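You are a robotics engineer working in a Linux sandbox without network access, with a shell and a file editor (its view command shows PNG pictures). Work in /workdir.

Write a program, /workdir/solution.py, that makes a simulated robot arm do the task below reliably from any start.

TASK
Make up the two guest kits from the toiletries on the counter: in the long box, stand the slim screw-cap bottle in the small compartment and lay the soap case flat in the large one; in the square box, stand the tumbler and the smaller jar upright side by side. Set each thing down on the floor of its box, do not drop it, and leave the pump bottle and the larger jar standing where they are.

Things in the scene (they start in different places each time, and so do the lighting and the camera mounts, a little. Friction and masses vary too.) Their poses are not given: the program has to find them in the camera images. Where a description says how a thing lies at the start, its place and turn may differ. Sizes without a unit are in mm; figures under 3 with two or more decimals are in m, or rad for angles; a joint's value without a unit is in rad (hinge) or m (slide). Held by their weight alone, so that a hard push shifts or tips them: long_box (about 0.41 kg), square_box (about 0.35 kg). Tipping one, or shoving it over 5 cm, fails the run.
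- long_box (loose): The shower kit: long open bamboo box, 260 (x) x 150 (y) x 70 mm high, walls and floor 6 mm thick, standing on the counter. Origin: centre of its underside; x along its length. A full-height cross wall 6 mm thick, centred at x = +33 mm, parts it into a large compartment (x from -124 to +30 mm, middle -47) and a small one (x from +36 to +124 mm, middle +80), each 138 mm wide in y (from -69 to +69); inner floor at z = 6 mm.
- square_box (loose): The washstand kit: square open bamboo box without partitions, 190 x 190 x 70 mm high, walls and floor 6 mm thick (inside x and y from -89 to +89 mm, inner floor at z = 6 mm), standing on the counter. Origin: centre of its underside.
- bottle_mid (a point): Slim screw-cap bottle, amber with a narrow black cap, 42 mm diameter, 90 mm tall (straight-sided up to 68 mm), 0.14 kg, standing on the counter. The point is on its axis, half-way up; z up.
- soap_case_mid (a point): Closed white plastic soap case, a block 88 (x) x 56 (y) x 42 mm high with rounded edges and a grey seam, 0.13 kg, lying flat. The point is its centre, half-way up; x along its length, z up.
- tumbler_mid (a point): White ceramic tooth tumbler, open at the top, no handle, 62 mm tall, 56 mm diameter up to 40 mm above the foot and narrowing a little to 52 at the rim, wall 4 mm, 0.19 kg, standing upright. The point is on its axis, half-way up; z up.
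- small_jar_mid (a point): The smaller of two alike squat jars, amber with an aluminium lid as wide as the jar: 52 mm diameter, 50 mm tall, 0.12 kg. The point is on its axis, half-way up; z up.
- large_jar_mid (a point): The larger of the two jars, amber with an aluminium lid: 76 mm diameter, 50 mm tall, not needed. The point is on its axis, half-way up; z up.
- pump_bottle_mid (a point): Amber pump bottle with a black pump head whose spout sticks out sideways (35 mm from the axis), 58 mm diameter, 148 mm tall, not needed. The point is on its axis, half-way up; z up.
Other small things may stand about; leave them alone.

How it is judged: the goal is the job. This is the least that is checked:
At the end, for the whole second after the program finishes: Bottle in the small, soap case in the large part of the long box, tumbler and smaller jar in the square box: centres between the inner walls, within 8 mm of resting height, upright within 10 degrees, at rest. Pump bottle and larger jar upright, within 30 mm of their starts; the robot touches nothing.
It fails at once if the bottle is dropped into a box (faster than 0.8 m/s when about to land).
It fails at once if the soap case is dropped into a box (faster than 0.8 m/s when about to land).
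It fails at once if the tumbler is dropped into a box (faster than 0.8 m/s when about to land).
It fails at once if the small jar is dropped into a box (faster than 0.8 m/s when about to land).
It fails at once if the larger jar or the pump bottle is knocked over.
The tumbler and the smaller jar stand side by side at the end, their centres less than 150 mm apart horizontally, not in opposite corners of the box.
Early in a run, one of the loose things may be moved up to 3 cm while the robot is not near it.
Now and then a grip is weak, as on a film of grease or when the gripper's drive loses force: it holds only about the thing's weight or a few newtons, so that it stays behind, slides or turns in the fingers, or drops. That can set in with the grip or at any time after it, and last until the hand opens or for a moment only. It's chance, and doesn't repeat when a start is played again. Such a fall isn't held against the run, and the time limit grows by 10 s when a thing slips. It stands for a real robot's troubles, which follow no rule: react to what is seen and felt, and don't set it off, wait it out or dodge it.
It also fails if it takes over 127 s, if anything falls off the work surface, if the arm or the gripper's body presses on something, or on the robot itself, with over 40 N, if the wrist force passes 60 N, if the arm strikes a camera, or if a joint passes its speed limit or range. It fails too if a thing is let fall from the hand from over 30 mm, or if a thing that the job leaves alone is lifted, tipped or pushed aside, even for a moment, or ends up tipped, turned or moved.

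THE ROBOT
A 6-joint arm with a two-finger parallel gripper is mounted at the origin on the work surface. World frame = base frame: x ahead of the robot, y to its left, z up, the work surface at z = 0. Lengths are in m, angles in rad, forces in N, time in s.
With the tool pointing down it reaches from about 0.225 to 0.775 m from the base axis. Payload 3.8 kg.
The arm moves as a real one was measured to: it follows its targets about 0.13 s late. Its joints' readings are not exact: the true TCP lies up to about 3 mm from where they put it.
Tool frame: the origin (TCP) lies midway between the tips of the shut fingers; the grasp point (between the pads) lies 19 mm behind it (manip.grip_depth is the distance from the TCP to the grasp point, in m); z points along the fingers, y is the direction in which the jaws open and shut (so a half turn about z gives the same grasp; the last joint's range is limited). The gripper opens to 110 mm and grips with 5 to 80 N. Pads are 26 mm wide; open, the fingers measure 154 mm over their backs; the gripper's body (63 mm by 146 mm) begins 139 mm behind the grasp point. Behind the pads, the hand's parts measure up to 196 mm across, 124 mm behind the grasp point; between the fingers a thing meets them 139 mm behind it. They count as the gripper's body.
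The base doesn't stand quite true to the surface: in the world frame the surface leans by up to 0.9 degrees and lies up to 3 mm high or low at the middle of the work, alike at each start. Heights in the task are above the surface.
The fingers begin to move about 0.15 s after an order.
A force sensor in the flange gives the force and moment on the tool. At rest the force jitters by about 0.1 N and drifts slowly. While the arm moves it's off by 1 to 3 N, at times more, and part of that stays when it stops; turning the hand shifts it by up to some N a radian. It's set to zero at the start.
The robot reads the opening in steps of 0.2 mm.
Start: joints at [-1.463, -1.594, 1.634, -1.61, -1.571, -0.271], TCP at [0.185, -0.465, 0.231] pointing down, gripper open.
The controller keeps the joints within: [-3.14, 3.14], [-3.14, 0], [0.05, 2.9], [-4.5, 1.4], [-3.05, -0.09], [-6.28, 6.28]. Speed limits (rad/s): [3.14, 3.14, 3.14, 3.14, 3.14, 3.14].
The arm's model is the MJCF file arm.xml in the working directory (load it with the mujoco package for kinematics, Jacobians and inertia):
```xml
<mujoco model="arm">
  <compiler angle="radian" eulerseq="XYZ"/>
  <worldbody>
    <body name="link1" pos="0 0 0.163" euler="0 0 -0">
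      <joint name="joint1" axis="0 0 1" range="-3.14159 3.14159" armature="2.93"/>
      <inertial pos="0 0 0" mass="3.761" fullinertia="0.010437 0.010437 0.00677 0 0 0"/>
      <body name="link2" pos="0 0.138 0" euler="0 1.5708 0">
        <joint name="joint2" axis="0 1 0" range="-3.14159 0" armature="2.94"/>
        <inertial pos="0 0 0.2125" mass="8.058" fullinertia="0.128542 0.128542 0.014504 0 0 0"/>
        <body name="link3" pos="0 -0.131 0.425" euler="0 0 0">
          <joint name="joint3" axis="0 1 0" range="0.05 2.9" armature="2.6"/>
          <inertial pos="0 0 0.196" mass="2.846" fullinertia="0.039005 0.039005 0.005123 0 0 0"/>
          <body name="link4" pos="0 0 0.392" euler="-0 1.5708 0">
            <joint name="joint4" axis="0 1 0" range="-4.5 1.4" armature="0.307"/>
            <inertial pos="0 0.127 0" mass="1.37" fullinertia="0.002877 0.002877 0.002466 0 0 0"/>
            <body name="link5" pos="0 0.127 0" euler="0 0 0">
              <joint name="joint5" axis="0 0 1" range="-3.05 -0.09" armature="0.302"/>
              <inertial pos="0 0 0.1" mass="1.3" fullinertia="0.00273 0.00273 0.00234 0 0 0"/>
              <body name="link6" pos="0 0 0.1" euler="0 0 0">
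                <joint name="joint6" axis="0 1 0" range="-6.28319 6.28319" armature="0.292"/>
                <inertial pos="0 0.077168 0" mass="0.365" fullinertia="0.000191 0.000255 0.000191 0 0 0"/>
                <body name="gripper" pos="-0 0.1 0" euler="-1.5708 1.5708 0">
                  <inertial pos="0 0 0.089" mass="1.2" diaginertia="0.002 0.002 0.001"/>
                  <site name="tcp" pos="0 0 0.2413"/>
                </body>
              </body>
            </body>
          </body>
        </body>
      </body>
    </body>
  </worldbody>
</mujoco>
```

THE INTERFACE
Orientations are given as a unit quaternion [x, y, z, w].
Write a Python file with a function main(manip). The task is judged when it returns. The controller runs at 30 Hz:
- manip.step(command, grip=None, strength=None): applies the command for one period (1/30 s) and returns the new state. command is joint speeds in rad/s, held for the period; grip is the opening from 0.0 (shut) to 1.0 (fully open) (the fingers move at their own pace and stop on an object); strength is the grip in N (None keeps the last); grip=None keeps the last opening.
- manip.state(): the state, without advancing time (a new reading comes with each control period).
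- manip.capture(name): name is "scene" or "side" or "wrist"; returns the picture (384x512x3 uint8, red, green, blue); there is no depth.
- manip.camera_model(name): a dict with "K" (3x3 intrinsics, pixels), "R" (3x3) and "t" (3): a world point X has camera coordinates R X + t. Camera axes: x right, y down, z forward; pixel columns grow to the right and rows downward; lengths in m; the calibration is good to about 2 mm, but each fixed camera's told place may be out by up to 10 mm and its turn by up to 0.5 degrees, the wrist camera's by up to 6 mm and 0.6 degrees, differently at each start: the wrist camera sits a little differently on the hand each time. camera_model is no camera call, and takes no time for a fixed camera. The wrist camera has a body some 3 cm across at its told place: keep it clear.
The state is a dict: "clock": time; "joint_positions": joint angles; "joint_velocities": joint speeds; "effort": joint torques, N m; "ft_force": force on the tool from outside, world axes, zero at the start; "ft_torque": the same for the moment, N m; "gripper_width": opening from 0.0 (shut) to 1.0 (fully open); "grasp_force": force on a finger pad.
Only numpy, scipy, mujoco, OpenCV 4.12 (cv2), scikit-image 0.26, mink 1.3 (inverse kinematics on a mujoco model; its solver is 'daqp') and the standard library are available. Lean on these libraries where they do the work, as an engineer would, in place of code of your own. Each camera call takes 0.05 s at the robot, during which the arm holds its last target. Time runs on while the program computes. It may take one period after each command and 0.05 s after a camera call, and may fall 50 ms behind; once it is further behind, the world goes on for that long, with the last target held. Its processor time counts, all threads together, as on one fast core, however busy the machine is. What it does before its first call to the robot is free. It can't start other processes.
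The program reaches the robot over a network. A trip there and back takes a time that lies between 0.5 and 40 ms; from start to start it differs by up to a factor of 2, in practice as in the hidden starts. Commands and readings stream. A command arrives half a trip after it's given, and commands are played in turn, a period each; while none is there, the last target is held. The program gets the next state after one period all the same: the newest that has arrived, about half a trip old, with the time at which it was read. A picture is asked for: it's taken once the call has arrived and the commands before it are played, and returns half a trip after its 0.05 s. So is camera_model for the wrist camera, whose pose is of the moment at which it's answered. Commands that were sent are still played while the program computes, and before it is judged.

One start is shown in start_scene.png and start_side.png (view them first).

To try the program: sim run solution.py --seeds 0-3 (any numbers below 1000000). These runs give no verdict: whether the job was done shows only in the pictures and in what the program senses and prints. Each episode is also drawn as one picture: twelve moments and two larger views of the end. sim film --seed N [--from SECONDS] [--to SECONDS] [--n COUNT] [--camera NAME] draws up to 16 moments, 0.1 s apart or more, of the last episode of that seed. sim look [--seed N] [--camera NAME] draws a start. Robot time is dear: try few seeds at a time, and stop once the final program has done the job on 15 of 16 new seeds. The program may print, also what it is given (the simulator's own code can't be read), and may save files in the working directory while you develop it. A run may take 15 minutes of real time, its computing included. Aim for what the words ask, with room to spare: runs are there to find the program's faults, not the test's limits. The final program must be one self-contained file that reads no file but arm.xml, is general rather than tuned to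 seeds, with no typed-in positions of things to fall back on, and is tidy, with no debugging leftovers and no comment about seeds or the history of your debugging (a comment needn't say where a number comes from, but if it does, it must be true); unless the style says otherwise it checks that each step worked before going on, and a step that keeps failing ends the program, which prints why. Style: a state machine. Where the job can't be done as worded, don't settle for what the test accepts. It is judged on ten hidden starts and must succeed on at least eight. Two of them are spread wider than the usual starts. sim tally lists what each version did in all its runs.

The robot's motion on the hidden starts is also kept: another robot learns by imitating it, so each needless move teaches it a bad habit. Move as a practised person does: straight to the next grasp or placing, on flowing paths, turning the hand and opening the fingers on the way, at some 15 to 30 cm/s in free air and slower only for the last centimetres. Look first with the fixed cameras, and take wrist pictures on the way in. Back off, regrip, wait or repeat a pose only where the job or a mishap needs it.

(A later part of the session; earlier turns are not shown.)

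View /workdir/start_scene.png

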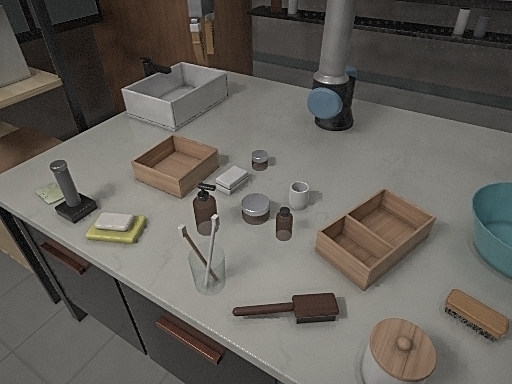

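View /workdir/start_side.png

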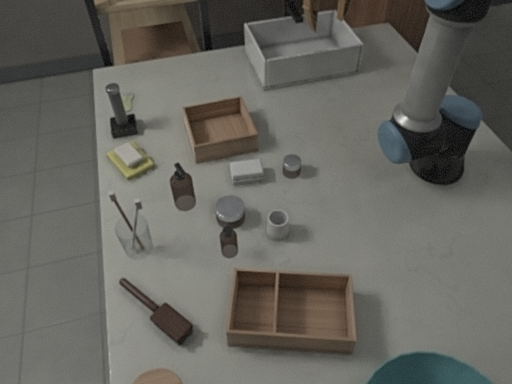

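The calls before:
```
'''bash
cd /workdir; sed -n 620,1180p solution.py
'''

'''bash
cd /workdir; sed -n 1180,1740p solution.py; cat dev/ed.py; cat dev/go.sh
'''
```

```text
    def score(self, picture, template, moves):
        """How well the picture shows the template after each of the moves."""
        points, maps, weights, _ = template
        eye, s = self.eye(picture), 1 / picture.shrink
        K = np.array([[s, 0, s / 2], [0, s, s / 2], [0, 0, 1]]) @ eye.K
        fixed = (K @ (points @ eye.R.T + eye.t).T).astype(np.float32)
        moving = (K @ eye.R @ moves.T).astype(np.float32)
        _, height, width = picture.maps.shape
        depth = 1 / np.maximum(moving[2, :, None] + fixed[2], 0.01)
        u, v = (np.clip((moving[k, :, None] + fixed[k]) * depth, 0, size - 1).astype(np.int32)
                for k, size in ((0, width), (1, height)))
        values = picture.maps.take(v * width + u + (maps * height * width).astype(np.int32))
        return np.einsum("ij,j", values, weights.astype(np.float32))

    def match(self, picture, thing, places, hide=True, thin=1):
        """How well the picture shows the thing at each of the places, and the share of it in sight."""
        template = self.template(picture, thing, self.pose(thing), hide, thin)
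        moves = np.c_[places - thing.xy, self.counter(places) - self.counter(thing.xy)]
        return self.score(picture, template, moves), template[3]

    def best_near(self, pictures, thing, radius, step, turns=(0.0,)):
        """The best pose near the given one, its score per picture's worth of sight, and that sight."""
        places, best = disc(thing.xy, radius, step), (thing, -np.inf, 0.0)
        for turn in turns if thing.period else (0.0,):
            turned = replace(thing, yaw=thing.yaw + turn)
            scores, shares = zip(*(self.match(picture, turned, places) for picture in pictures))
            score = sum(scores) / (sum(shares) + 0.15 * len(pictures))
            i = np.argmax(score)
            if score[i] > best[1]:
                best = replace(turned, x=places[i, 0], y=places[i, 1]), score[i], sum(shares)
            yield
        return best

    def candidates(self, pictures, thing, places, count, yaws=None, apart=0.025):
        """The best few poses among all the places and yaws; by default all yaws that look different."""
        if yaws is None:
            turn = np.radians(10 if thing.name in BOXES else 15)
            yaws = np.linspace(0, thing.period, max(1, round(thing.period / turn)), endpoint=False)
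        scores = np.zeros((len(yaws), len(places)))
        tiles = np.floor((places - places.min(0)) / (np.ptp(places, axis=0) + 1e-6)
                         * np.ceil(np.ptp(places, axis=0) / 0.3 + 1e-6)) @ (1, 100)
        for tile in np.unique(tiles):
            inside = tiles == tile
            x, y = places[inside].mean(0)
            for k, yaw in enumerate(yaws):
                for picture in pictures:
                    scores[k, inside] += self.match(picture, replace(thing, x=x, y=y, yaw=yaw), places[inside],
                                                    hide=False, thin=2)[0]
        best, found = scores.max(0), []
        for _ in range(count):
            i = np.argmax(best)
            found.append(replace(thing, x=places[i, 0], y=places[i, 1], yaw=yaws[np.argmax(scores[:, i])]))
            best[np.hypot(*(places - places[i]).T) < apart] = -np.inf
        return found

    def overlaps(self, thing):
        others = self.poses(without=[thing.name])
        self.geometry.arrange({**others, thing.name: self.pose(thing)})
        return self.geometry.gap([thing.name], list(others), 0.001) < -0.005

    def choose(self, pictures, candidates):
        """The candidate that, finely placed and with the other things about, matches best."""
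        best, turns = (None, -np.inf), np.radians([-7, 0, 7])
        for candidate in candidates:
            thing, score, _ = finish(self.best_near(pictures, candidate, 0.007, 0.002, turns))
            if score > best[1] and not self.overlaps(thing):
                best = thing, score
        return best

    def silhouettes(self, picture):
        """A mask of the pixels that the known things cover."""
        eye, mask = self.eye(picture), np.zeros(picture.image.shape[:2], np.uint8)
        for thing in self.things.values():
            points = self.outline(thing, eye, *self.pose(thing))[1]
            if thing.name == "pump bottle":
                spout = disc(thing.xy, 0.04, 0.01)
                points = np.vstack([points, np.c_[spout, np.full(len(spout), 2 * thing.rise)]])
            cv2.fillConvexPoly(mask, cv2.convexHull(np.int32(np.rint(eye.project(points)))), 1)
        return mask

    def blank(self, picture):
        """A copy of a fixed camera's picture whose maps say nothing where the known things are."""
        blanked = copy(picture)
        blanked.maps = picture.maps * (1 - cv2.dilate(self.silhouettes(picture), None))
        return blanked

    def find_clutter(self, pictures):
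        """The points over the counter that both fixed cameras see as neither counter nor a known thing."""
        places = disc(np.mean([thing.xy for thing in self.things.values()], axis=0), 0.45, 0.007)
        points = np.vstack([np.c_[places, np.full(len(places), z)] for z in np.arange(0.03, 0.22, 0.015)])
        for picture in pictures:
            grey, warmth, _ = cv2.split(picture.planes)
            plain = cv2.medianBlur(cv2.convertScaleAbs(grey, alpha=128), 15) / 128
            odd = (np.abs(grey - plain) > 0.1) | (np.abs(warmth) > 0.1) | (grey < 0.45)
            odd &= cv2.dilate(self.silhouettes(picture), np.ones((7, 7), np.uint8)) == 0
            u, v = (np.rint(self.eye(picture).project(points)).astype(int) + 1).T
            points = points[np.pad(odd, 1)[v.clip(0, odd.shape[0] + 1), u.clip(0, odd.shape[1] + 1)]]
        for name in BOXES:      # what seems to hang over a box is where the lines of sight of two far things cross
            points = points[~self.things[name].covers(points[:, :2], 0.02)]
        self.clutter = points

    def avoid(self, point):
        """Remember that the hand met something here."""
        self.clutter = np.vstack([self.clutter, point + np.outer(np.linspace(0, 0.01, 5), UP)])

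    def work_area(self, pictures, step):
        """The places within reach, ahead of the robot, that the pictures show."""
        places = disc(np.zeros(2), 0.8, step)
        places = places[(np.hypot(*places.T) > 0.22) & (places[:, 0] > 0.2)]
        for picture in pictures:
            pixels = self.eye(picture).project(np.c_[places, np.zeros(len(places))])
            places = places[((pixels > 0) & (pixels < np.array(picture.image.shape[1::-1]) + 90)).all(1)]
        return places

    def face_long_box(self, pictures):
        """Turn the long box's estimate so that the cross wall is where its top shows as a light line."""
        box = self.things["long box"]
        (_, y, z), x = box.shape.half, box.shape.cross_wall
        centre, rotation = self.pose(box)
        ridge = {1: 0.0, -1: 0.0}
        for picture in pictures:
            for side in ridge:
                grid = np.stack(np.meshgrid(side * x + np.linspace(-0.009, 0.009, 13),
                                            np.linspace(-0.75 * y, 0.75 * y, 12), [z]), -1)
                pixels = self.eye(picture).project(grid.reshape(-1, 3) @ rotation.T + centre).reshape(12, 13, 2)
                light = np.log(cv2.remap(picture.planes[..., 0], np.float32(pixels), None, cv2.INTER_LINEAR) + 0.1)
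                ridge[side] += np.median(light[:, 4:-4] - (light[:, :-8] + light[:, 8:]) / 2, axis=0).max()
        if ridge[-1] > ridge[1]:
            box.yaw += np.pi
            self.mean[self.POSE[box.name]][2] = box.yaw

    def survey(self, pictures):
        """Find everything in the fixed cameras' pictures. Returns each thing's score."""
        scores = {}
        places = self.work_area(pictures, 0.014)
        for name in BOXES:
            thing, scores[name] = self.choose(pictures, self.candidates(pictures, Thing(name, 0, 0), places, 3, apart=0.1))
            if thing:
                self.put(thing)
        for picture in pictures:        # the boxes bring the two cameras into agreement
            finish(self.observe(picture, list(self.things), 0.025, may_move=False))
        places = self.work_area(pictures, 0.006)
        for names in (AMBER_THINGS, WHITE_THINGS):
            for thing in self.things.values():
                places = places[~thing.covers(places, 0.01)]
            if self.things:
                middle = np.mean([thing.xy for thing in self.things.values()], axis=0)
                places = places[np.hypot(*(places - middle).T) < 0.38]
            unexplained = [self.blank(picture) for picture in pictures] if names is WHITE_THINGS else pictures
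            candidates = {name: self.candidates(unexplained, Thing(name, 0, 0), places, 4) for name in names}
            for _ in range(2):          # the second round knows what hides what
                for name in names:
                    thing, scores[name] = self.choose(pictures, candidates[name])
                    if thing:
                        self.put(thing)
            for picture in pictures:
                finish(self.observe(picture, [name for name in names if name in self.things], 0.004, may_move=False))
        if "long box" in self.things:
            self.face_long_box(pictures)
            self.find_clutter(pictures)
        return scores

    def search(self, pictures, last, centre, radius):
        """Find a thing that was lost near centre, however it lies. last is its last known pose.
        The first picture is the wrist's."""
        self.things.pop(last.name, None)
        for picture in pictures:
            self.mask_hand(picture)
        places = disc(centre, radius, 0.005)
        boxed = np.any([self.things[name].covers(places, 0) for name in BOXES], axis=0)
        tilts = [np.eye(3), rot_y(np.pi / 2)]
        tilts.append(rot_y(np.pi / 2) @ rot_z(np.pi / 2) if last.name == "soap case" else rot_y(np.pi))
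        candidates = [last]
        for tilt in tilts:
            for floor, area in ((0.0, places[~boxed]), (Box.WALL, places[boxed])):
                for views in (pictures, pictures[:1]) if len(area) else ():
                    candidates += self.candidates(views, Thing(last.name, 0, 0, tilt=tilt, floor=floor), area, 3)
        best = None, -np.inf
        for candidate in candidates:
            thing, score = self.choose(pictures, [candidate])
            if not thing or thing.covers(self.clutter[self.clutter[:, 2] < 0.04, :2], 0).sum() > 15 and not thing.floor:
                continue
            fits = [seen.fit for seen in (self.sight(picture, thing) for picture in pictures) if seen]
            score += sum(fits) / (len(fits) + 0.5) - 0.6 * np.linalg.norm(thing.xy - centre) + 0.05 * thing.upright
            if score > best[1]:
                best = thing, score
        return best

    def slide_in_hand(self, picture, thing):
        """How far the held thing has clearly slid down the fingers."""
        slides = np.arange(-0.006, 0.04, 0.001)
        template = self.template(picture, thing, picture.load[thing.name])
        scores = self.score(picture, template, np.outer(slides, picture.hand[1][:, 2])) / (template[3] + 0.15)
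        return slides[np.argmax(scores)] if scores.max() > scores[slides < 0.007].max() + 0.05 else 0.0

    # Refining poses

    def sight(self, picture, thing):
        """Fit the thing's edges to the picture, starting from its pose."""
        eye, (centre, rotation) = self.eye(picture), self.pose(thing)
        rows, points, normals, probes = self.outline(thing, eye, centre, rotation)
        self.geometry.arrange({**self.poses(), **picture.load, thing.name: (centre, rotation)}, picture.hand)
        keep = self.in_sight(picture, eye, probes + 0.002 * rows[:, 6:9] @ rotation.T) & (rows[:, 9] != SOFT)
        if keep.sum() < 10:
            return None
        rows, normals, thing = rows[keep], normals[keep], replace(thing)
        reaches = (2 + picture.shrink, 1 + picture.shrink, 2)
        for reach in (5 * picture.shrink, 3 * picture.shrink) * (thing.name in BOXES) + reaches:
            centre, rotation = self.pose(thing)
            points = rows[:, :3] @ rotation.T + centre
            pixels = eye.project(points)
            offset, trust = picture.find_edges(pixels, normals, rows[:, 9], reach)
            slopes = self.pose_slopes(eye.slopes(points, normals)[1], points - centre, thing)
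            step = np.zeros(3)
            for _ in range(3):
                weights = trust / (1 + ((offset - slopes @ step) / max(1, reach / 3)) ** 2)
                step = np.linalg.solve(slopes.T * weights @ slopes + np.diag([2e4, 2e4, 50]), slopes.T @ (weights * offset))
            thing.x, thing.y, thing.yaw = np.add((thing.x, thing.y, thing.yaw), step)
        fit = weights.sum() / (len(weights) + 5)
        # Neighbouring points err alike, so many of them count for less than their number.
        weights *= min(0.4, (30 if thing.name in BOXES else 10) / (weights.sum() + 1e-6))
        return Sighting(thing.name, rows[:, :3], pixels + offset[:, None] * normals, normals, weights, fit, thing)

    @staticmethod
    def pose_slopes(per_move, arms, thing):
        turning = per_move[:, 1] * arms[:, 0] - per_move[:, 0] * arms[:, 1]
        return np.c_[per_move[:, :2], turning * bool(thing.period)]

    def calibrate_wrist(self, picture):
        """The fingers are known in the tool frame, so their outline tells how the camera sits."""
        p, rotation, opening = picture.hand
        rows = finger_edges(opening)
        points, tangents, outward = (rows[:, k:k + 3] @ rotation.T for k in (0, 3, 6))
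        points, part = points + p, self.CAMERA["wrist"]
        prior = np.linalg.inv(self.cov[part, part])
        for reach in (16, 10, 5, 3, 2):
            eye = self.eye(picture)
            normals = eye.normals(points, tangents, outward)
            offset, trust = picture.find_edges(eye.project(points), normals, rows[:, 9], reach)
            slopes, step = eye.slopes(points, normals)[0], np.zeros(6)
            for _ in range(4):
                weights = 0.3 * trust / (1 + ((offset - slopes @ step) * 2 / reach) ** 2)
                information = prior + slopes.T * weights @ slopes
                step = np.linalg.solve(information, slopes.T @ (weights * offset) - prior @ self.mean[part])
            self.mean[part] += step
        self.cov[part, part] = np.linalg.inv(information)

    def observe(self, picture, names, radius, may_move=True):
        """Look for the named things within radius of their estimates and update the filter.
        Returns the scores of those that should be in sight."""
        scores, sightings = {}, []
        if picture.hand:
            self.mask_hand(picture)
        for name in names:
            thing = self.things[name]
            if self.template(picture, thing, self.pose(thing))[3] < 0.25:
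                continue
            # Where it is expected comes first; elsewhere only if the picture fits that clearly better.
            near = min(radius, 0.004 + 2 * self.doubt(name))
            guesses = [(thing, near, 0.0)]
            if radius > near:
                yaws = thing.yaw + np.radians([0, -6, 6, -12, 12] if thing.period else [0])
                peaks = self.candidates([picture], thing, disc(thing.xy, radius, 0.0025), 1 if name in BOXES else 3,
                                        yaws, apart=0.008)
                guesses += [(peak, 0.003, 0.15) for peak in peaks if np.hypot(*(peak.xy - thing.xy)) > near - 0.002
                            or abs(peak.yaw - thing.yaw) > 0.15]
                yield
            best, merit, scores[name] = None, 0.0, 0.0
            for guess, reach, handicap in guesses:
                found, score, share = yield from self.best_near([picture], guess, reach, 0.0015, np.radians([0, -3, 3]))
                seen = self.sight(picture, found) if share > 0.25 and score > merit + handicap - 0.9 else None
                if seen and score + seen.fit - handicap > merit:
                    best, merit, scores[name] = seen, score + seen.fit - handicap, score + seen.fit
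                yield
            if scores[name] > SEEN and best.fit > 0.35:
                sightings.append(best)
        yield from self.update(picture, [s for s in sightings if s], may_move)
        return scores

    def linearise(self, picture, sightings):
        eye = self.eye(picture, self.mean[self.SHOT])
        information, pull = np.zeros_like(self.cov), np.zeros_like(self.mean)
        for seen in sightings:
            thing = self.things[seen.name]
            centre, rotation = self.pose(thing)
            points = seen.points @ rotation.T + centre
            per_camera, per_move = eye.slopes(points, seen.normals)
            slopes = np.zeros((len(points), len(self.mean)))
            slopes[:, self.CAMERA[picture.camera]] = slopes[:, self.SHOT] = per_camera
            slopes[:, self.PLANE] = per_move[:, 2:] * np.c_[np.ones(len(points)), points[:, :2] - self.MIDDLE]
            slopes[:, self.POSE[seen.name]] = self.pose_slopes(per_move, points - centre, thing)
            information += slopes.T * seen.weights @ slopes
            pull += slopes.T @ (seen.weights * ((seen.pixels - eye.project(points)) * seen.normals).sum(1))
        return information, pull

    def update(self, picture, sightings, may_move):
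        """An iterated Kalman update. A thing that fits far better if set free has been moved."""
        self.restart(self.SHOT, 0.0, np.diag([0.002] * 3 + [0.0007] * 3) ** 2 + np.outer(picture.twist, picture.twist) * 0.008 ** 2)
        if may_move:
            # The joints' errors differ from place to place, and it is those of the here and now that count.
            for axis in (0, 1):
                index = [part.start + axis for part in self.POSE.values()]
                self.cov[np.ix_(index, index)] += 0.0012 ** 2 + np.eye(len(index)) * 0.0005 ** 2
        information, pull = self.linearise(picture, sightings)

        def evidence(cov):
            system = np.eye(len(cov)) + cov @ information
            step = np.linalg.solve(system, cov @ pull)
            return pull @ step - np.linalg.slogdet(system)[1], step

        for _ in range(3 if may_move else 0):
            best = evidence(self.cov)[0] + 8, self.cov
            for seen in sightings:
                part, freedom = self.POSE[seen.name], np.array([0.02, 0.02, 0.1]) ** 2
                cov = self.cov.copy()
                cov[part, part] += np.diag(freedom)
                value, step = evidence(cov)
                jump = freedom * (pull - information @ step)[part] * (1, 1, seen.thing.shape.half[0])
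                if value > best[0] and np.linalg.norm(jump) > (0.007 if seen.name in WHITE_THINGS else 0.003):
                    best = value, cov
            if best[1] is self.cov:
                break
            self.cov = best[1]
            yield
        prior, start = np.linalg.inv(self.cov), self.mean.copy()
        for _ in range(3):
            self.mean += np.linalg.solve(prior + information, pull - prior @ (self.mean - start))
            for name, thing in self.things.items():
                thing.x, thing.y, thing.yaw = self.mean[self.POSE[name]]
            information, pull = self.linearise(picture, sightings)
            yield
        self.cov = np.linalg.inv(prior + information)


# ---------------------------------------------------------------------------------------- motion
# A hand pose is (x, y, z, yaw, pitch) of the TCP; pitch 0 points down and turns about the jaws' axis.

SPEED, RISE_SPEED = 0.26, 0.21      # in free air
TURN_SPEED = 1.3
LAG = 0.13                          # of the arm behind its targets
GRIP_FORCE, WEAK_FORCE = 22.0, 20.5   # the pads' force falls off as soon as a thing slides
FORCE_LIMIT = 12.0                  # a push that wasn't expected
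LOW_THINGS = 0.095                  # a height over all but the pump bottle
ARCH = 0.025                        # how far a traverse stays over the least safe height


def orientation(pose):
    return rot_z(pose[3]) @ rot_y(pose[4]) * (1, -1, -1)


def upward(distance):
    return np.array([0, 0, distance, 0, 0])


@dataclass
class Stroke:
    """A smooth move by delta. The hand's path is the sum of overlapping strokes."""
    delta: np.ndarray
    start: float
    ease: float         # the time to gather speed, and to lose it
    duration: float

    @classmethod
    def timed(cls, delta, start, speed=SPEED, ease=0.5):
        cruise = max(np.linalg.norm(delta[:3]) / speed, np.hypot(delta[3], 1.7 * delta[4]) / TURN_SPEED, 1e-4)
        ease = min(ease, max(0.12, np.sqrt(cruise * ease * 0.7)))
        return cls(delta, start, ease, max(cruise, ease) + ease)

    @property
    def end(self):
        return self.start + self.duration

    def at(self, t):
        def travelled(s):       # at a unit speed that sets in as half a cosine wave
            u = min(max(s, 0.0), self.ease)
            return u / 2 - np.sin(np.pi * u / self.ease) * self.ease / (2 * np.pi) + max(s - self.ease, 0.0)
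        cruise = self.duration - self.ease
        return self.delta * (travelled(t - self.start) - travelled(t - self.start - cruise)) / cruise


class Mishap(Exception):
    """Something felt that ends the step under way."""


class Blocked(Mishap):
    """The hand met something."""


class Weakened(Mishap):
    """The pads press less than they were told to."""


class Slipped(Mishap):
    """The fingers have closed further on what they held."""


class Arm:
    """Plays the strokes, works the fingers, takes the pictures and watches the force and the grip."""

    def __init__(self, manip):
        self.manip = manip
        self.model = mujoco.MjModel.from_xml_path("arm.xml")
        self.data = mujoco.MjData(self.model)
        self.state = manip.state()
        self.joints = np.array(self.state["joint_positions"])
        p, rotation = self.forward(self.joints)
        self.base = np.r_[p, np.arctan2(rotation[1, 0], rotation[0, 0]), 0.0]
        self.strokes, self.time = [], 0.0
        self.trail = deque([self.base], maxlen=9)       # the latest targets
        self.opening = self.wanted_opening = self.width
        self.held_width = None          # set while a thing is carried
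        self.firm = False               # whether the grip on it has been firm so far
        self.usual_force, self.force_limit = np.zeros(3), FORCE_LIMIT
        self.forces = deque([np.zeros(3)] * 12, maxlen=12)
        wrist = manip.camera_model("wrist")
        self.wrist_K = wrist["K"]
        self.mount = wrist["R"] @ rotation, wrist["R"] @ p + wrist["t"]     # tool frame to camera
        self.camera_place = -self.mount[0].T @ self.mount[1]
        self.busy_since = time.process_time()

    def forward(self, joints):
        self.data.qpos[:] = joints
        mujoco.mj_kinematics(self.model, self.data)
        return self.data.site_xpos[0].copy(), self.data.site_xmat[0].reshape(3, 3).copy()

    def inverse(self, pose, joints):
        jacobian, wanted = np.empty((6, 6)), orientation(pose)
        for _ in range(3):
            p, rotation = self.forward(joints)
            mujoco.mj_comPos(self.model, self.data)
            mujoco.mj_jacSite(self.model, self.data, jacobian[:3], jacobian[3:], 0)
            error = np.r_[pose[:3] - p, rotation_vector(wanted @ rotation.T)]
            joints = joints + np.linalg.solve(jacobian.T @ jacobian + 1e-5 * np.eye(6), jacobian.T @ error)
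        return np.clip(joints, self.model.jnt_range[:, 0] + 0.03, self.model.jnt_range[:, 1] - 0.03)

    @property
    def width(self):
        return self.state["gripper_width"] * MAX_OPENING

    @property
    def tcp(self):
        return self.forward(self.state["joint_positions"])[0]

    def pose_at(self, t):
        return self.base + sum(stroke.at(t) for stroke in self.strokes)

    @property
    def goal(self):
        """Where the strokes given so far end."""
        return self.base + sum(stroke.delta for stroke in self.strokes)

    @property
    def end(self):
        return max([self.time] + [stroke.end for stroke in self.strokes])

    def add(self, delta, start=0.0, **pace):
        self.strokes.append(Stroke.timed(delta, max(start, self.time), **pace))
        return self.strokes[-1]

    def brake(self, duration=0.25):
        """Drop all strokes and come smoothly to rest."""
        now = self.pose_at(self.time)
        delta = (now - self.pose_at(self.time - DT)) / DT * duration
        self.base, self.strokes = now - delta / 2, [Stroke(delta, self.time - duration, duration, 2 * duration)]

    def back_off(self):
        """Drop all strokes and go back to where the arm was just before it met something."""
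        self.base, self.strokes = self.pose_at(self.time), []
        self.add(self.trail[0] - self.base, ease=2 * DT)

    def hold_height(self, z):
        """Drop all strokes and bring the target to this height at once."""
        self.base, self.strokes = self.pose_at(self.time), []
        self.base[2] = z

    def tick(self):
        """One control period."""
        self.time += DT
        self.base = self.base + sum(stroke.delta for stroke in self.strokes if stroke.end < self.time - 2 * DT)
        self.strokes = [stroke for stroke in self.strokes if stroke.end >= self.time - 2 * DT]
        self.trail.append(self.pose_at(self.time))
        speeds = (self.inverse(self.trail[-1], self.joints) - self.joints) / DT
        speeds /= max(1.0, np.abs(speeds).max() / 2.2)
        self.joints = self.joints + speeds * DT
        self.opening += np.clip(self.wanted_opening - self.opening, -0.16 * DT, 0.16 * DT)
        self.state = self.manip.step(speeds, grip=self.opening / MAX_OPENING, strength=GRIP_FORCE)
        self.busy_since = time.process_time()
        self.forces.append(np.array(self.state["ft_force"]))
        push = self.forces[-1] - self.usual_force
        self.usual_force = self.usual_force + 0.12 * np.clip(push, -4, 4)     # the reading drifts as the hand turns
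        if self.held_width is not None and self.width < self.held_width - 0.006:
            raise Slipped("slipped in the fingers")
        if self.firm and self.state["grasp_force"] < WEAK_FORCE:
            raise Weakened("the grip went weak")
        if self.force_limit and np.linalg.norm(push) > self.force_limit:
            raise Blocked("the hand met something")

    def watch_grip(self, on):
        self.held_width, self.firm = self.width if on else None, on

    def play(self, until):
        while self.time < until - 1e-6:
            self.tick()

    def meanwhile(self, task):
        """Run a generator without letting the arm wait for it."""
        while True:
            try:
                next(task)
            except StopIteration as end:
                return end.value
            if time.process_time() - self.busy_since > 0.6 * DT:
                self.tick()

    def picture(self, camera, load=None):
        """Take a picture. load gives the held thing's pose from the hand's."""
        before = self.state
        image = self.manip.capture(camera)
        self.state = after = self.manip.state()
        self.busy_since = time.process_time()
        # The picture is of the start of the camera call, which lies between the two readings.
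        speeds = np.subtract(after["joint_positions"], before["joint_positions"])
        speeds /= max(after["clock"] - before["clock"], 0.05)
        joints = after["joint_positions"] - 0.05 * speeds
        p, rotation = self.forward(joints)
        hand, load = (p, rotation, self.width), load(p, rotation) if load else {}
        if camera != "wrist":
            return Picture(camera, image, self.manip.camera_model(camera), hand, load)
        (R, t), (R_next, t_next) = (self.wrist_pose(joints + step * speeds) for step in (0, 1e-3))
        turn = R_next @ R.T
        twist = np.r_[rotation_vector(turn), t_next - turn @ t] / 1e-3
        return Picture(camera, image, {"K": self.wrist_K, "R": R, "t": t}, hand, load, twist)

    def wrist_pose(self, joints):
        p, rotation = self.forward(joints)
        R = self.mount[0] @ rotation.T
        return R, self.mount[1] - R @ p


# -------------------------------------------------------------------------------------- planning

RELEASE_SLACK = 0.004       # how far each finger backs off a thing set down
HOME_BOX = {"bottle": "long box", "soap case": "long box", "tumbler": "square box", "small jar": "square box"}
COMPARTMENT = {"bottle": (0.036, 0.124, 0.069), "soap case": (-0.124, 0.030, 0.069),    # x from, x to, half of y
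               "tumbler": (-0.089, 0.089, 0.089), "small jar": (-0.089, 0.089, 0.089)}
TIP_HEIGHT = {"bottle": 0.028, "soap case": 0.011, "tumbler": 0.011, "small jar": 0.012}    # of the TCP over its foot
SIDE_BY_SIDE = 0.040        # from the middle of the square box to each of its two places


@dataclass
class Grasp:
    thing: Thing
    pose: np.ndarray
    width: float
    slack: float            # between each finger and the thing on the way in
    offset: np.ndarray      # the thing's centre and rotation in the tool frame
    rotation: np.ndarray
    put_pitch: float        # the hand's pitch when the thing is set down
    gap: float = 0.0
    cost: float = 0.0
```

```text

    @property
    def opening(self):
        return self.width + 2 * self.slack

    def load(self, p, rotation):
        """The held thing's pose for this pose of the hand."""
        return {self.thing.name: (p + rotation @ self.offset, rotation @ self.rotation)}


@dataclass
class Placing:
    thing: Thing
    pose: np.ndarray
    gap: float = 0.0
    cost: float = 0.0


class Planner:
    """Chooses grasps, placings and paths by the room they leave and the motion they take."""

    ROOMY = 0.016           # a gap at which nothing more is gained
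    TIGHT = 0.002           # a gap that is refused

    def __init__(self, world):
        self.world = world

    def gap(self, pose, opening, without, load=None, enough=ROOMY):
        """The least distance from the hand, and what it holds, to the things that stand about."""
        others, geometry = self.world.poses(without), self.world.geometry
        for nudge in (0.0, 0.002, -0.003):      # between parallel faces MuJoCo's distance can come out as a false 0
            rotation = orientation(pose) @ rot([nudge] * 3)
            held = load(pose[:3], rotation) if load else {}
            geometry.arrange({**others, **held}, (pose[:3], rotation, opening))
            gap = geometry.gap(geometry.HAND + list(held), list(others), enough)
            if abs(gap) > 1e-6:
                break
        return gap

    def tightness(self, gap):
        return 6 * (1 - gap / self.ROOMY) ** 2 + 100 * (gap < self.TIGHT)

    def risk(self, pose, opening):
        """A cost for bringing the hand near unknown things or to the end of the arm's reach."""
        rotation = orientation(pose)
        x, y, z = ((self.world.clutter - pose[:3]) @ rotation).T
        across = opening / 2 + np.interp(-z, (0, 0.08, 0.3), (0, 0.043, 0.043))
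        near = (z < 0.01) & (np.abs(x) < np.where(z < -0.14, 0.05, 0.028)) & (np.abs(y) < across + 0.015)
        flange = np.hypot(*(pose[:3] - 0.24 * rotation[:, 2])[:2])
        return min(near.sum() * 0.3, 1.5) + 100 * max(0.0, flange - 0.76, 0.26 - flange)

    @staticmethod
    def effort(a, b):
        return 2 * np.linalg.norm(b[:2] - a[:2]) + 0.5 * abs(b[3] - a[3])

    @staticmethod
    def nearest_yaw(yaw, pose, period):
        """The equivalent yaw nearest to the pose's that leaves the last joint room in its range."""
        yaw, middle = pose[3] + wrap(yaw - pose[3], period), np.arctan2(pose[1], pose[0]) + np.pi
        return yaw - np.sign(yaw - middle) * period * (abs(yaw - middle) > 1.7 * np.pi)

    def make_grasp(self, thing, yaw, pitch, put_pitch, higher, slack):
        if not thing.period:
            thing = replace(thing, yaw=yaw)
        centre, rotation = self.world.pose(thing)[0], thing.rotation
        foot = centre[2] - thing.rise
        pose = np.r_[centre, yaw, pitch]
        axes = orientation(pose)
        width = 2 * thing.shape.extent(axes[:, 1] @ rotation)
        if width > 0.07:        # so wide a grasp fits into the box only with the thin ends of the fingers
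            higher = 0.012
        if pitch:               # as deep as keeps the fingers' corners off the counter
            pose[:3] += axes[:, 2] * (thing.shape.half.min() - 0.007 - PAD * abs(np.sin(pitch))) / np.cos(pitch)
        else:
            pose[2] = foot + higher + (TIP_HEIGHT[thing.name] if thing.upright else max(0.008, thing.rise - 0.016))
        return Grasp(thing, pose, width, min(slack, (MAX_OPENING - width) / 2), (centre - pose[:3]) @ axes,
                     axes.T @ rotation, put_pitch)

    def ways_to_grasp(self, thing, start):
        """Rows of (yaw, pitch, pitch when set down, extra cost)."""
        if thing.period == 0:
            yaws = start[3] + np.radians(np.arange(-90, 90, 10))
        else:
            yaws = thing.yaw + np.array([0, np.pi / 2] if isinstance(thing.shape, Block) else [0])
        yaws = [self.nearest_yaw(yaw, start, np.pi) for yaw in yaws]
        if thing.upright:
            return [(yaw, 0.0, 0.0, 0.0) for yaw in yaws]
        # A thing that isn't upright is taken with the hand leaning one way and set down with it leaning
        # the other way. Where there is no room for that, it is first moved to where there is.
        ways = [(yaw, 0.0, 0.0, 8.0) for yaw in yaws]
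        for yaw in yaws:
            top = (rot_z(-yaw) @ thing.rotation)[:, 2]
            for side in (-1, 1):
                if side * top[0] > 0.9 or top[2] < -0.9:
                    ways += [(yaw, side * lean, side * (lean - np.pi / 2), 3 * abs(lean - np.pi / 4))
                             for lean in np.radians([45, 35, 55])]
        return ways

    def grasp(self, thing, start):
        """The best grasp of the thing, coming from the start pose."""
        best = None
        for yaw, pitch, put_pitch, extra in self.ways_to_grasp(thing, start):
            for higher, slack, price in ((0, 0.012, 0), (0, 0.007, 0.8), (0.008, 0.007, 1.4), (0.012, 0.004, 3.5)):
                grasp = self.make_grasp(thing, yaw, pitch, put_pitch, higher, slack)
                grasp.cost = extra + price + self.effort(start, grasp.pose) + 2.5 * (grasp.width > 0.07)
                if best and grasp.cost >= best.cost:
                    break
                grasp.gap = self.gap(grasp.pose, grasp.opening, [thing.name])
                grasp.cost += self.tightness(grasp.gap) + self.risk(grasp.pose, grasp.opening)
                if thing.upright and not thing.period:      # spare the hand a turn on the way to the box
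                    period = np.pi if thing.name == "bottle" else np.pi / 2
                    grasp.cost += 0.4 * abs(wrap(yaw - self.world.things[HOME_BOX[thing.name]].yaw, period))
                if not best or grasp.cost < best.cost:
                    best = grasp
            yield
        return best

    def make_placing(self, grasp, xy, yaw, floor):
        pose = np.r_[xy, 0.0, yaw, grasp.put_pitch]
        axes = orientation(pose)
        thing = Thing(grasp.thing.name, *xy, yaw, np.rint(rot_z(-yaw) @ axes @ grasp.rotation), floor)
        centre = self.world.pose(thing)[0]
        centre[2] += thing.shape.extent(UP @ axes @ grasp.rotation) - thing.rise
        pose[:3] = centre - axes @ grasp.offset
        return Placing(thing, pose)

    def places_in_box(self, grasp, start):
        """Rows of (place, yaw, extra cost), the nicest first."""
        name = grasp.thing.name
        box = self.world.things[HOME_BOX[name]]
        low, high, _ = COMPARTMENT[name]
        if name == "bottle":
            seats = [((low + high) / 2, 0.0, 0.0)]
        elif name == "soap case":
            seats = [((low + high) / 2, 0.0, turn) for turn in (0, np.pi / 2)]
        else:
            seats = [(SIDE_BY_SIDE * np.cos(turn), SIDE_BY_SIDE * np.sin(turn), turn) for turn in np.arange(4) * np.pi / 2]
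        shifts = [(0, 0)] + [(a * d, b * d) for d in (0.008, 0.016) for a in (-1, 0, 1) for b in (-1, 0, 1) if a or b]
        twists = np.radians([0, -10, 10] if name == "soap case" else [0, -15, 15, -30, 30])
        rows = []
        for x, y, turn in seats:
            yaw = self.nearest_yaw(box.yaw + turn, start, np.pi)
            price = self.partner_cost(grasp, box.xy - box.rotation[:2, :2] @ (x, y), yaw)
            rows += [(box.xy + box.rotation[:2, :2] @ (x + dx, y + dy), yaw + twist,
                      price + 70 * np.hypot(dx, dy) + 1.5 * abs(twist)) for dx, dy in shifts for twist in twists]
        return rows

    def partner_cost(self, grasp, xy, yaw):
        """How tight the place is that would be left for the second thing in the square box."""
        name = grasp.thing.name
        partner = {"tumbler": "small jar", "small jar": "tumbler"}.get(name)
        if not partner or self.is_home(partner):
            return 0.0
        pose = np.r_[xy, self.world.counter(xy) + Box.WALL + TIP_HEIGHT[partner], yaw, 0.0]
        return self.tightness(self.gap(pose, 0.056 + 2 * RELEASE_SLACK, [name, partner]))

    def places_on_counter(self, grasp, start):
        """Rows of (place, yaw, extra cost) on the counter between the boxes."""
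        places = disc(self.world.between_boxes, 0.2, 0.03)
        room = np.zeros(len(places))
        for margin in (0.05, 0.07, 0.09, 0.12):
            room += ~np.any([thing.covers(places, margin) for name, thing in self.world.things.items()
                             if name != grasp.thing.name], axis=0)
        return [(xy, start[3] + turn, 0.7 * (4 - free)) for xy, free in zip(places, room) if free
                for turn in np.radians([0, -45, 45, -90, 90, 135, -135, 180])]

    def placing(self, grasp, start):
        """The best place to set the grasped thing down, coming from the start pose: in its box if it
        was grasped upright, else on the counter."""
        in_box = grasp.thing.upright
        rows = self.places_in_box(grasp, start) if in_box else self.places_on_counter(grasp, start)
        rows = [(extra + self.effort(start, np.r_[xy, 0, yaw]), xy, yaw) for xy, yaw, extra in rows]
        best, opening = None, min(MAX_OPENING, grasp.width + 2 * RELEASE_SLACK)
        for cost, xy, yaw in sorted(rows, key=lambda row: row[0]):
            if best and cost >= best.cost:
                break
            placing = self.make_placing(grasp, xy, yaw, Box.WALL * in_box)
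            placing.gap = self.gap(placing.pose, opening, [grasp.thing.name], grasp.load)
            placing.cost = cost + self.tightness(placing.gap) + self.risk(placing.pose, opening)
            if not best or placing.cost < best.cost:
                best = placing
            yield
        return best

    def nearest_rest(self, grasp, placing, pose):
        """Where a badly held thing can be put down soonest: where it was going if that is near, where it
        came from if that is just below, or else on free counter below the hand. None if nowhere."""
        if np.linalg.norm(placing.pose[:2] - pose[:2]) < 0.05 and abs(placing.pose[4] - pose[4]) < 0.2:
            return placing
        if np.all(np.abs(grasp.pose - pose)[[0, 1, 3, 4]] < (0.015, 0.015, 0.15, 0.15)):
            return Placing(grasp.thing, grasp.pose)
        if grasp.thing.upright:
            here = self.make_placing(grasp, pose[:2], pose[3], 0.0)
            free = not any(self.world.things[name].covers(pose[:2], 0.0) for name in BOXES)
            if free and self.gap(here.pose, grasp.width + 0.02, [], grasp.load) > 0.008 \
                    and self.risk(here.pose, grasp.width) < 0.5:
                return here
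        return None

    def is_home(self, name):
        """Whether the thing is known to stand upright in its compartment."""
        thing, box = self.world.things.get(name), self.world.things[HOME_BOX[name]]
        if not thing or not thing.upright:
            return False
        (x, y), (low, high, half) = (thing.xy - box.xy) @ box.rotation[:2, :2], COMPARTMENT[name]
        return low < x < high and abs(y) < half

    @staticmethod
    def level_path(start, goal):
        """Poses on the straight way from start to over goal."""
        across = (goal - start) * (1, 1, 0, 1, 1)
        count = 2 + int(np.linalg.norm(across[:2]) / 0.02 + np.linalg.norm(across[3:]) / 0.2)
        return start + np.outer(np.linspace(0, 1, count), across)

    def within_easy_reach(self, start, goal, opening, load=None):
        """Whether the hand can shift from start to over goal while it begins to descend."""
        if np.linalg.norm(goal[:2] - start[:2]) > 0.09 or abs(goal[4] - start[4]) > 0.2:
            return False
        path = self.level_path(start, goal)
        needed = min(0.006, self.gap(path[-1] - upward(0.01), opening, [], load) - 0.002)
        return all(self.gap(pose - upward(0.01), opening, [], load) >= needed for pose in path[1:])

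    def route(self, start, goal, opening, later_opening, grasp=None):
        """Strokes, timed from 0, that rise from start, cross over and end at a safe height above goal,
        and the time of arrival. The fingers may change to the later opening once over the low things."""
        load, without = (grasp.load, [grasp.thing.name]) if grasp else (None, [])
        low = self.world.counter(start[:2]) + LOW_THINGS

        def gap(pose, enough=self.ROOMY):
            return self.gap(pose, opening if pose[2] < low else max(opening, later_opening), without, load, enough)

        safe = low + (grasp.offset[2] + grasp.thing.shape.half[2] if grasp else 0.01)
        path = self.level_path(start, goal)
        for pose in path.copy():
            pose[2] = safe
            while gap(pose, 0.02) < 0.02 and safe < 0.3:
                pose[2] = safe = safe + 0.01
            yield
        climb = safe + ARCH - start[2]
        traverse = Stroke.timed(path[-1] - start, 0.0)
        if climb < 0:       # already high: sink on the way
            rise = Stroke.timed(upward(climb), 0.0, speed=min(SPEED, -climb / (traverse.duration - traverse.ease)))
        else:
            rise = Stroke.timed(upward(climb), 0.0, speed=RISE_SPEED, ease=0.4)
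            needed = min(0.012, gap(start) - 0.002)
            for delay in np.arange(0.15, rise.duration, 0.08):      # set off as early as there is room for
                traverse.start = delay
                if all(gap(start + rise.at(t) + traverse.at(t + 0.06)) >= needed
                       for t in np.arange(delay, rise.duration, 0.06)):
                    break
                yield
        arrival = max(traverse.end, rise.end)
        return [rise, traverse, Stroke(upward(-ARCH), arrival - 0.45, 0.4, 0.8)], arrival


# --------------------------------------------------------------------------------- state machine

class State(Enum):
    SURVEY = auto()
    CHOOSE = auto()
    APPROACH = auto()
    GRASP = auto()
    CARRY = auto()
    SET_DOWN = auto()
    RELEASE = auto()
    RECOVER = auto()
    SEARCH = auto()
    VERIFY = auto()
    DONE = auto()


class GiveUp(Exception):
    pass


class Job:
    """Each state is a method that does its step, checks it and returns the next state."""

    TRIES = 5       # failures of one kind with one thing that end the program

    def __init__(self, manip):
        self.arm = Arm(manip)
        self.world = self.planner = None
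        self.failures = Counter()
        self.grasp = self.placing = self.route = self.mishap = None
        self.holding = False
        self.slide = 0.0            # how far the held thing may hang lower than it was grasped
        self.lost = None            # the thing to search for as last known, and where to look
        self.misses = 0             # how often it has been searched for in vain
        self.just_found = None      # the name of a thing that a search has only now seen

    def run(self):
        steps = {State.SURVEY: self.survey, State.CHOOSE: self.choose, State.APPROACH: self.approach,
                 State.GRASP: self.take, State.CARRY: self.carry, State.SET_DOWN: self.set_down,
                 State.RELEASE: self.release, State.RECOVER: self.recover, State.SEARCH: self.search,
                 State.VERIFY: self.verify}
        state = State.SURVEY
        try:
            while state is not State.DONE:
                try:
                    state = steps[state]()
                except Mishap as mishap:
                    self.mishap, state = mishap, State.RECOVER
            print("Both kits are made up.")
        except GiveUp as reason:
            print(f"Giving up. {reason}.")

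    # Helpers

    def failed(self, name, why):
        """Note a failure, and give up if it keeps happening."""
        message = f"{name}: {why}"
        print(f"{self.arm.state['clock']:.1f} s, {message}")
        self.failures[message] += 1
        if self.failures[message] >= self.TRIES:
            raise GiveUp(f"{message}, {self.TRIES} times")

    def lose(self, thing, why):
        self.failed(thing.name, why)
        self.lost = thing, thing.xy
        return State.SEARCH

    def set_off(self, route):
        """Start a route; returns the time at which to take the wrist picture."""
        strokes, arrival = route
        self.arm.strokes += [replace(stroke, start=stroke.start + self.arm.time) for stroke in strokes]
        return self.arm.time + arrival - 0.2

    def look(self):
        """Take a wrist picture and refine what it shows, while the arm goes on. Returns the scores."""
        arm = self.arm
        picture = arm.meanwhile(arm.picture("wrist", self.grasp.load if self.holding else None).prepare())
        if self.holding:
            self.slide = self.world.slide_in_hand(picture, self.grasp.thing)
        return arm.meanwhile(self.world.observe(picture, list(self.world.things), 0.04))

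    def look_all_round(self):
        pictures = [self.arm.picture(camera) for camera in ("wrist", "scene", "side")]
        return [finish(picture.prepare()) for picture in pictures]

    def come_down(self, pose, short=0.0):
        """Make up what is left of the way over pose, and descend to short of it."""
        arm, start = self.arm, 0.0
        shift = pose - arm.goal
        shift[2] = 0
        correction = arm.add(shift, speed=0.2, ease=0.35)
        if np.linalg.norm(shift[:2]) + 0.08 * np.linalg.norm(shift[3:]) > 0.008:
            start = correction.end - 0.3
        return arm.add(upward(pose[2] + short - arm.goal[2]), start, speed=0.2, ease=0.45)

    def let_go(self):
        arm = self.arm
        arm.watch_grip(False)
        self.holding = False
        arm.opening = arm.wanted_opening = min(MAX_OPENING, max(arm.width, self.grasp.width) + 2 * RELEASE_SLACK)
        deadline = arm.time + 0.8
        while arm.width < arm.opening - RELEASE_SLACK and arm.time < deadline:
            arm.tick()
        arm.force_limit = FORCE_LIMIT

    def open_if_clear(self, opening):
        """Set the fingers to this opening as soon as they are out from among the things."""
        pose = self.arm.pose_at(self.arm.time)
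        if self.arm.wanted_opening != opening and pose[2] > self.world.counter(pose[:2]) + LOW_THINGS \
                and self.planner.gap(pose, opening, []) > 0.012:
            self.arm.wanted_opening = opening

    def rise_to(self, height, opening=None):
        """Go straight up, and set the fingers on the way."""
        arm = self.arm
        climb = self.world.counter(arm.goal[:2]) + height - arm.goal[2]
        if climb > 0:
            arm.add(upward(climb), speed=RISE_SPEED, ease=0.4)
        end = arm.end + LAG
        while arm.time < end or abs(arm.opening - arm.wanted_opening) > 1e-6:
            arm.tick()
            if opening:
                self.open_if_clear(opening)

    # States

    def survey(self):
        wrist, *fixed = self.look_all_round()
        self.world = World(self.arm.camera_place)
        self.planner = Planner(self.world)
        self.world.calibrate_wrist(wrist)
        scores = self.world.survey(fixed)
        for name, score in scores.items():
            if score < (0.28 if name in WHITE_THINGS else 0.45):
                self.world.things.pop(name, None)
        if not all(name in self.world.things for name in BOXES):
            self.failed("boxes", "not found")
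            return State.SURVEY
        return State.CHOOSE

    def choose(self):
        """Take next whatever is easiest to get at."""
        arm = self.arm
        for name in SHAPES:
            if name not in self.world.things:
                return self.lose(Thing(name, *self.world.between_boxes), "hidden from the fixed cameras")
        names = [name for name in HOME_BOX if not self.planner.is_home(name)]
        if not names:
            return State.VERIFY
        grasps = [arm.meanwhile(self.planner.grasp(self.world.things[name], arm.goal)) for name in names]
        self.grasp = min(grasps, key=lambda grasp: grasp.cost)
        if np.all(np.abs(self.grasp.pose - arm.goal) < (0.005, 0.005, 0.04, 0.1, 0.01)):
            return State.GRASP      # the fingers are about it already
        return State.APPROACH

    def approach(self):
        """Cross over to the thing, and look at it on the way in."""
        arm, grasp = self.arm, self.grasp
        name = grasp.thing.name
        moment = self.set_off(arm.meanwhile(self.planner.route(arm.goal, grasp.pose, arm.opening, grasp.opening)))
        while arm.time < moment:
            self.open_if_clear(grasp.opening)
            arm.tick()
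        scores = self.look()
        trusted, self.just_found = self.just_found == name, None
        if scores.get(name, 0) < SEEN - 0.1 * (name in WHITE_THINGS) and not trusted:
            return self.lose(grasp.thing, "not seen where it was expected")
        self.grasp = grasp = arm.meanwhile(self.planner.grasp(self.world.things[name], arm.goal))
        if grasp.gap < Planner.TIGHT:
            self.failed(name, "no room for the fingers")
            return State.CHOOSE
        if not self.planner.within_easy_reach(arm.goal, grasp.pose, grasp.opening):
            self.failed(name, "needs another approach")
            return State.APPROACH
        return State.GRASP

    def take(self):
        """Descend and close the fingers; the way on is planned meanwhile."""
        arm, grasp = self.arm, self.grasp
        arm.wanted_opening = grasp.opening
        descent = self.come_down(grasp.pose)
        self.placing = arm.meanwhile(self.planner.placing(grasp, grasp.pose))
        if not self.placing or self.placing.gap < Planner.TIGHT:
            arm.brake()
            return self.lose(grasp.thing, "no room to set it down")
        self.route = arm.meanwhile(self.planner.route(grasp.pose, self.placing.pose, grasp.width, grasp.width, grasp))
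        arm.play(descent.end - 0.07)
        arm.wanted_opening, arm.force_limit = 0.0, 2.5 * FORCE_LIMIT
        widths, deadline = deque([np.inf], maxlen=3), arm.time + 1.0
        while arm.time < deadline and (max(widths) - min(widths) > 0.0005 or arm.state["grasp_force"] < 1):
            arm.tick()
            widths.append(arm.width)
        arm.force_limit = FORCE_LIMIT
        if abs(arm.width - grasp.width) > 0.007:
            self.let_go()
            return self.lose(grasp.thing, "the fingers didn't close on it")
        arm.watch_grip(True)
        self.holding = True
        del self.world.things[grasp.thing.name]
        return State.CARRY

    def carry(self):
        """Lift and cross over, and look at the box and at the thing in the hand on the way in."""
        arm, grasp = self.arm, self.grasp
        arm.play(self.set_off(self.route))
        scores = self.look()
        box = HOME_BOX[grasp.thing.name]
        if grasp.thing.upright and scores.get(box, SEEN) < SEEN:
            self.failed(box, "not seen where it was expected")
            self.arm.play(arm.end + LAG)
            for picture in self.look_all_round():
                finish(self.world.observe(picture, [box], 0.06))
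            return self.carry_on()
        self.placing = arm.meanwhile(self.planner.placing(grasp, arm.goal)) or self.placing
        if not self.planner.within_easy_reach(arm.goal, self.placing.pose, grasp.width, grasp.load):
            self.failed(grasp.thing.name, "needs another way into its place")
            return self.carry_on()
        return State.SET_DOWN

    def carry_on(self):
        """Plan the way anew from where the hand is."""
        arm, grasp = self.arm, self.grasp
        self.placing = arm.meanwhile(self.planner.placing(grasp, arm.goal)) or self.placing
        self.route = arm.meanwhile(self.planner.route(arm.goal, self.placing.pose, grasp.width, grasp.width, grasp))
        return State.CARRY

    def set_down(self):
        """Lower the thing until what it is to stand on is felt."""
        arm, pose = self.arm, self.placing.pose
        early = min(0.004 + self.slide, max(0.0, arm.goal[2] - pose[2]))
        beyond = 0.005 if arm.state["grasp_force"] > WEAK_FORCE else 0.001      # a weak grip can't feel the floor
        descent = self.come_down(pose, early)
        creep = arm.add(upward(-early - beyond), descent.end - 0.2, speed=0.04 if self.slide else 0.013, ease=0.15)
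        while arm.time < creep.end + LAG:
            if arm.tcp[2] < pose[2] + 0.04:     # from here on a push from below is the floor, and a slip is harmless
                arm.force_limit, arm.firm = None, False
            arm.tick()
            if not arm.force_limit and arm.forces[-1][2] - np.median([force[2] for force in arm.forces]) > 3.5:
                arm.hold_height(arm.tcp[2] + 0.0005)
                break
        return State.RELEASE

    def release(self):
        """Open the fingers and see that the thing stands where it was put."""
        arm, thing = self.arm, self.placing.thing
        self.let_go()
        self.world.put(replace(thing), 0.003)
        picture = arm.picture("wrist")
        if self.planner.is_home(thing.name):
            arm.add(upward(0.02), speed=0.1, ease=0.25)
        scores = arm.meanwhile(self.world.observe(arm.meanwhile(picture.prepare()), [thing.name], 0.012))
        if scores.get(thing.name, 0) < SEEN:
            return self.lose(thing, "not seen where it was set down")
        return State.CHOOSE

    def recover(self):
        """Answer a weak grip, a slip or an unexpected push."""
        arm, grasp, mishap = self.arm, self.grasp, self.mishap
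        self.failed(grasp.thing.name, str(mishap))
        arm.watch_grip(False)
        weak = isinstance(mishap, Weakened)
        arm.force_limit = None
        if isinstance(mishap, Blocked):
            self.world.avoid(arm.tcp)
            arm.back_off()
        else:
            arm.brake()
        self.lost = self.world.things.get(grasp.thing.name, grasp.thing), arm.tcp[:2]
        if not weak:
            arm.play(arm.end + LAG)
        arm.force_limit, arm.usual_force = FORCE_LIMIT, arm.forces[-1]
        if self.holding and arm.width < 0.012:
            self.holding = False
            arm.wanted_opening = 0.02
        if not self.holding:
            return State.SEARCH
        # The thing is still in the fingers and must not be let fall.
        arm.held_width, self.slide = arm.width, 0.02
        if grasp.thing.name == "bottle" and grasp.thing.upright and arm.width < 0.03 < grasp.width:
            lower = 0.074 - TIP_HEIGHT["bottle"]        # it hangs by its cap
            grasp.width, grasp.offset, grasp.pose = 0.029, grasp.offset + lower * UP, grasp.pose + upward(lower)
            self.placing.pose = self.placing.pose + upward(lower)
        placing = None if isinstance(mishap, Blocked) else self.planner.nearest_rest(grasp, self.placing, arm.goal)
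        if not placing:
            return self.carry_on()
        self.placing = placing
        return State.SET_DOWN

    def search(self):
        """Find a thing again, wherever and however it has ended up."""
        arm, (last, centre) = self.arm, self.lost
        self.rise_to(0.17, opening=0.085)
        misses = self.misses
        if misses or np.linalg.norm(centre - arm.goal[:2]) > 0.15:      # look from another side, and from higher
            self.rise_to(0.2 + 0.03 * misses)
            yaw = self.planner.nearest_yaw(arm.goal[3] + np.pi / 2 * bool(misses), arm.goal, 2 * np.pi)
            arm.add(np.r_[centre, arm.goal[2], yaw, 0.0] - arm.goal)
            arm.play(arm.end + LAG)
        pictures = self.look_all_round()
        self.world.things.pop(last.name, None)
        finish(self.world.observe(pictures[0], list(self.world.things), 0.04))
        thing, score = self.world.search(pictures, last, centre, 0.22 + 0.08 * misses)
        if score < (0.43 if last.name in WHITE_THINGS else 0.8 - 0.05 * misses):
            self.misses += 1
            self.failed(last.name, "not found again")
            return State.SEARCH
import atexit
s=open('/workdir/solution.py').read()
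def rep(a,b):
    global s
    assert s.count(a)>=1,a
    s=s.replace(a,b)
def between(a,b,new):
    global s
    i=s.index(a); j=s.index(b,i); s=s[:i]+new+s[j:]
def save(): open('/workdir/solution.py','w').write(s)
cd /workdir; python dev/mk.py $2; sim run dev/run.py --seeds $1 > /tmp/o.txt; python dev/ren.py r; grep -v KEY /tmp/o.txt
```

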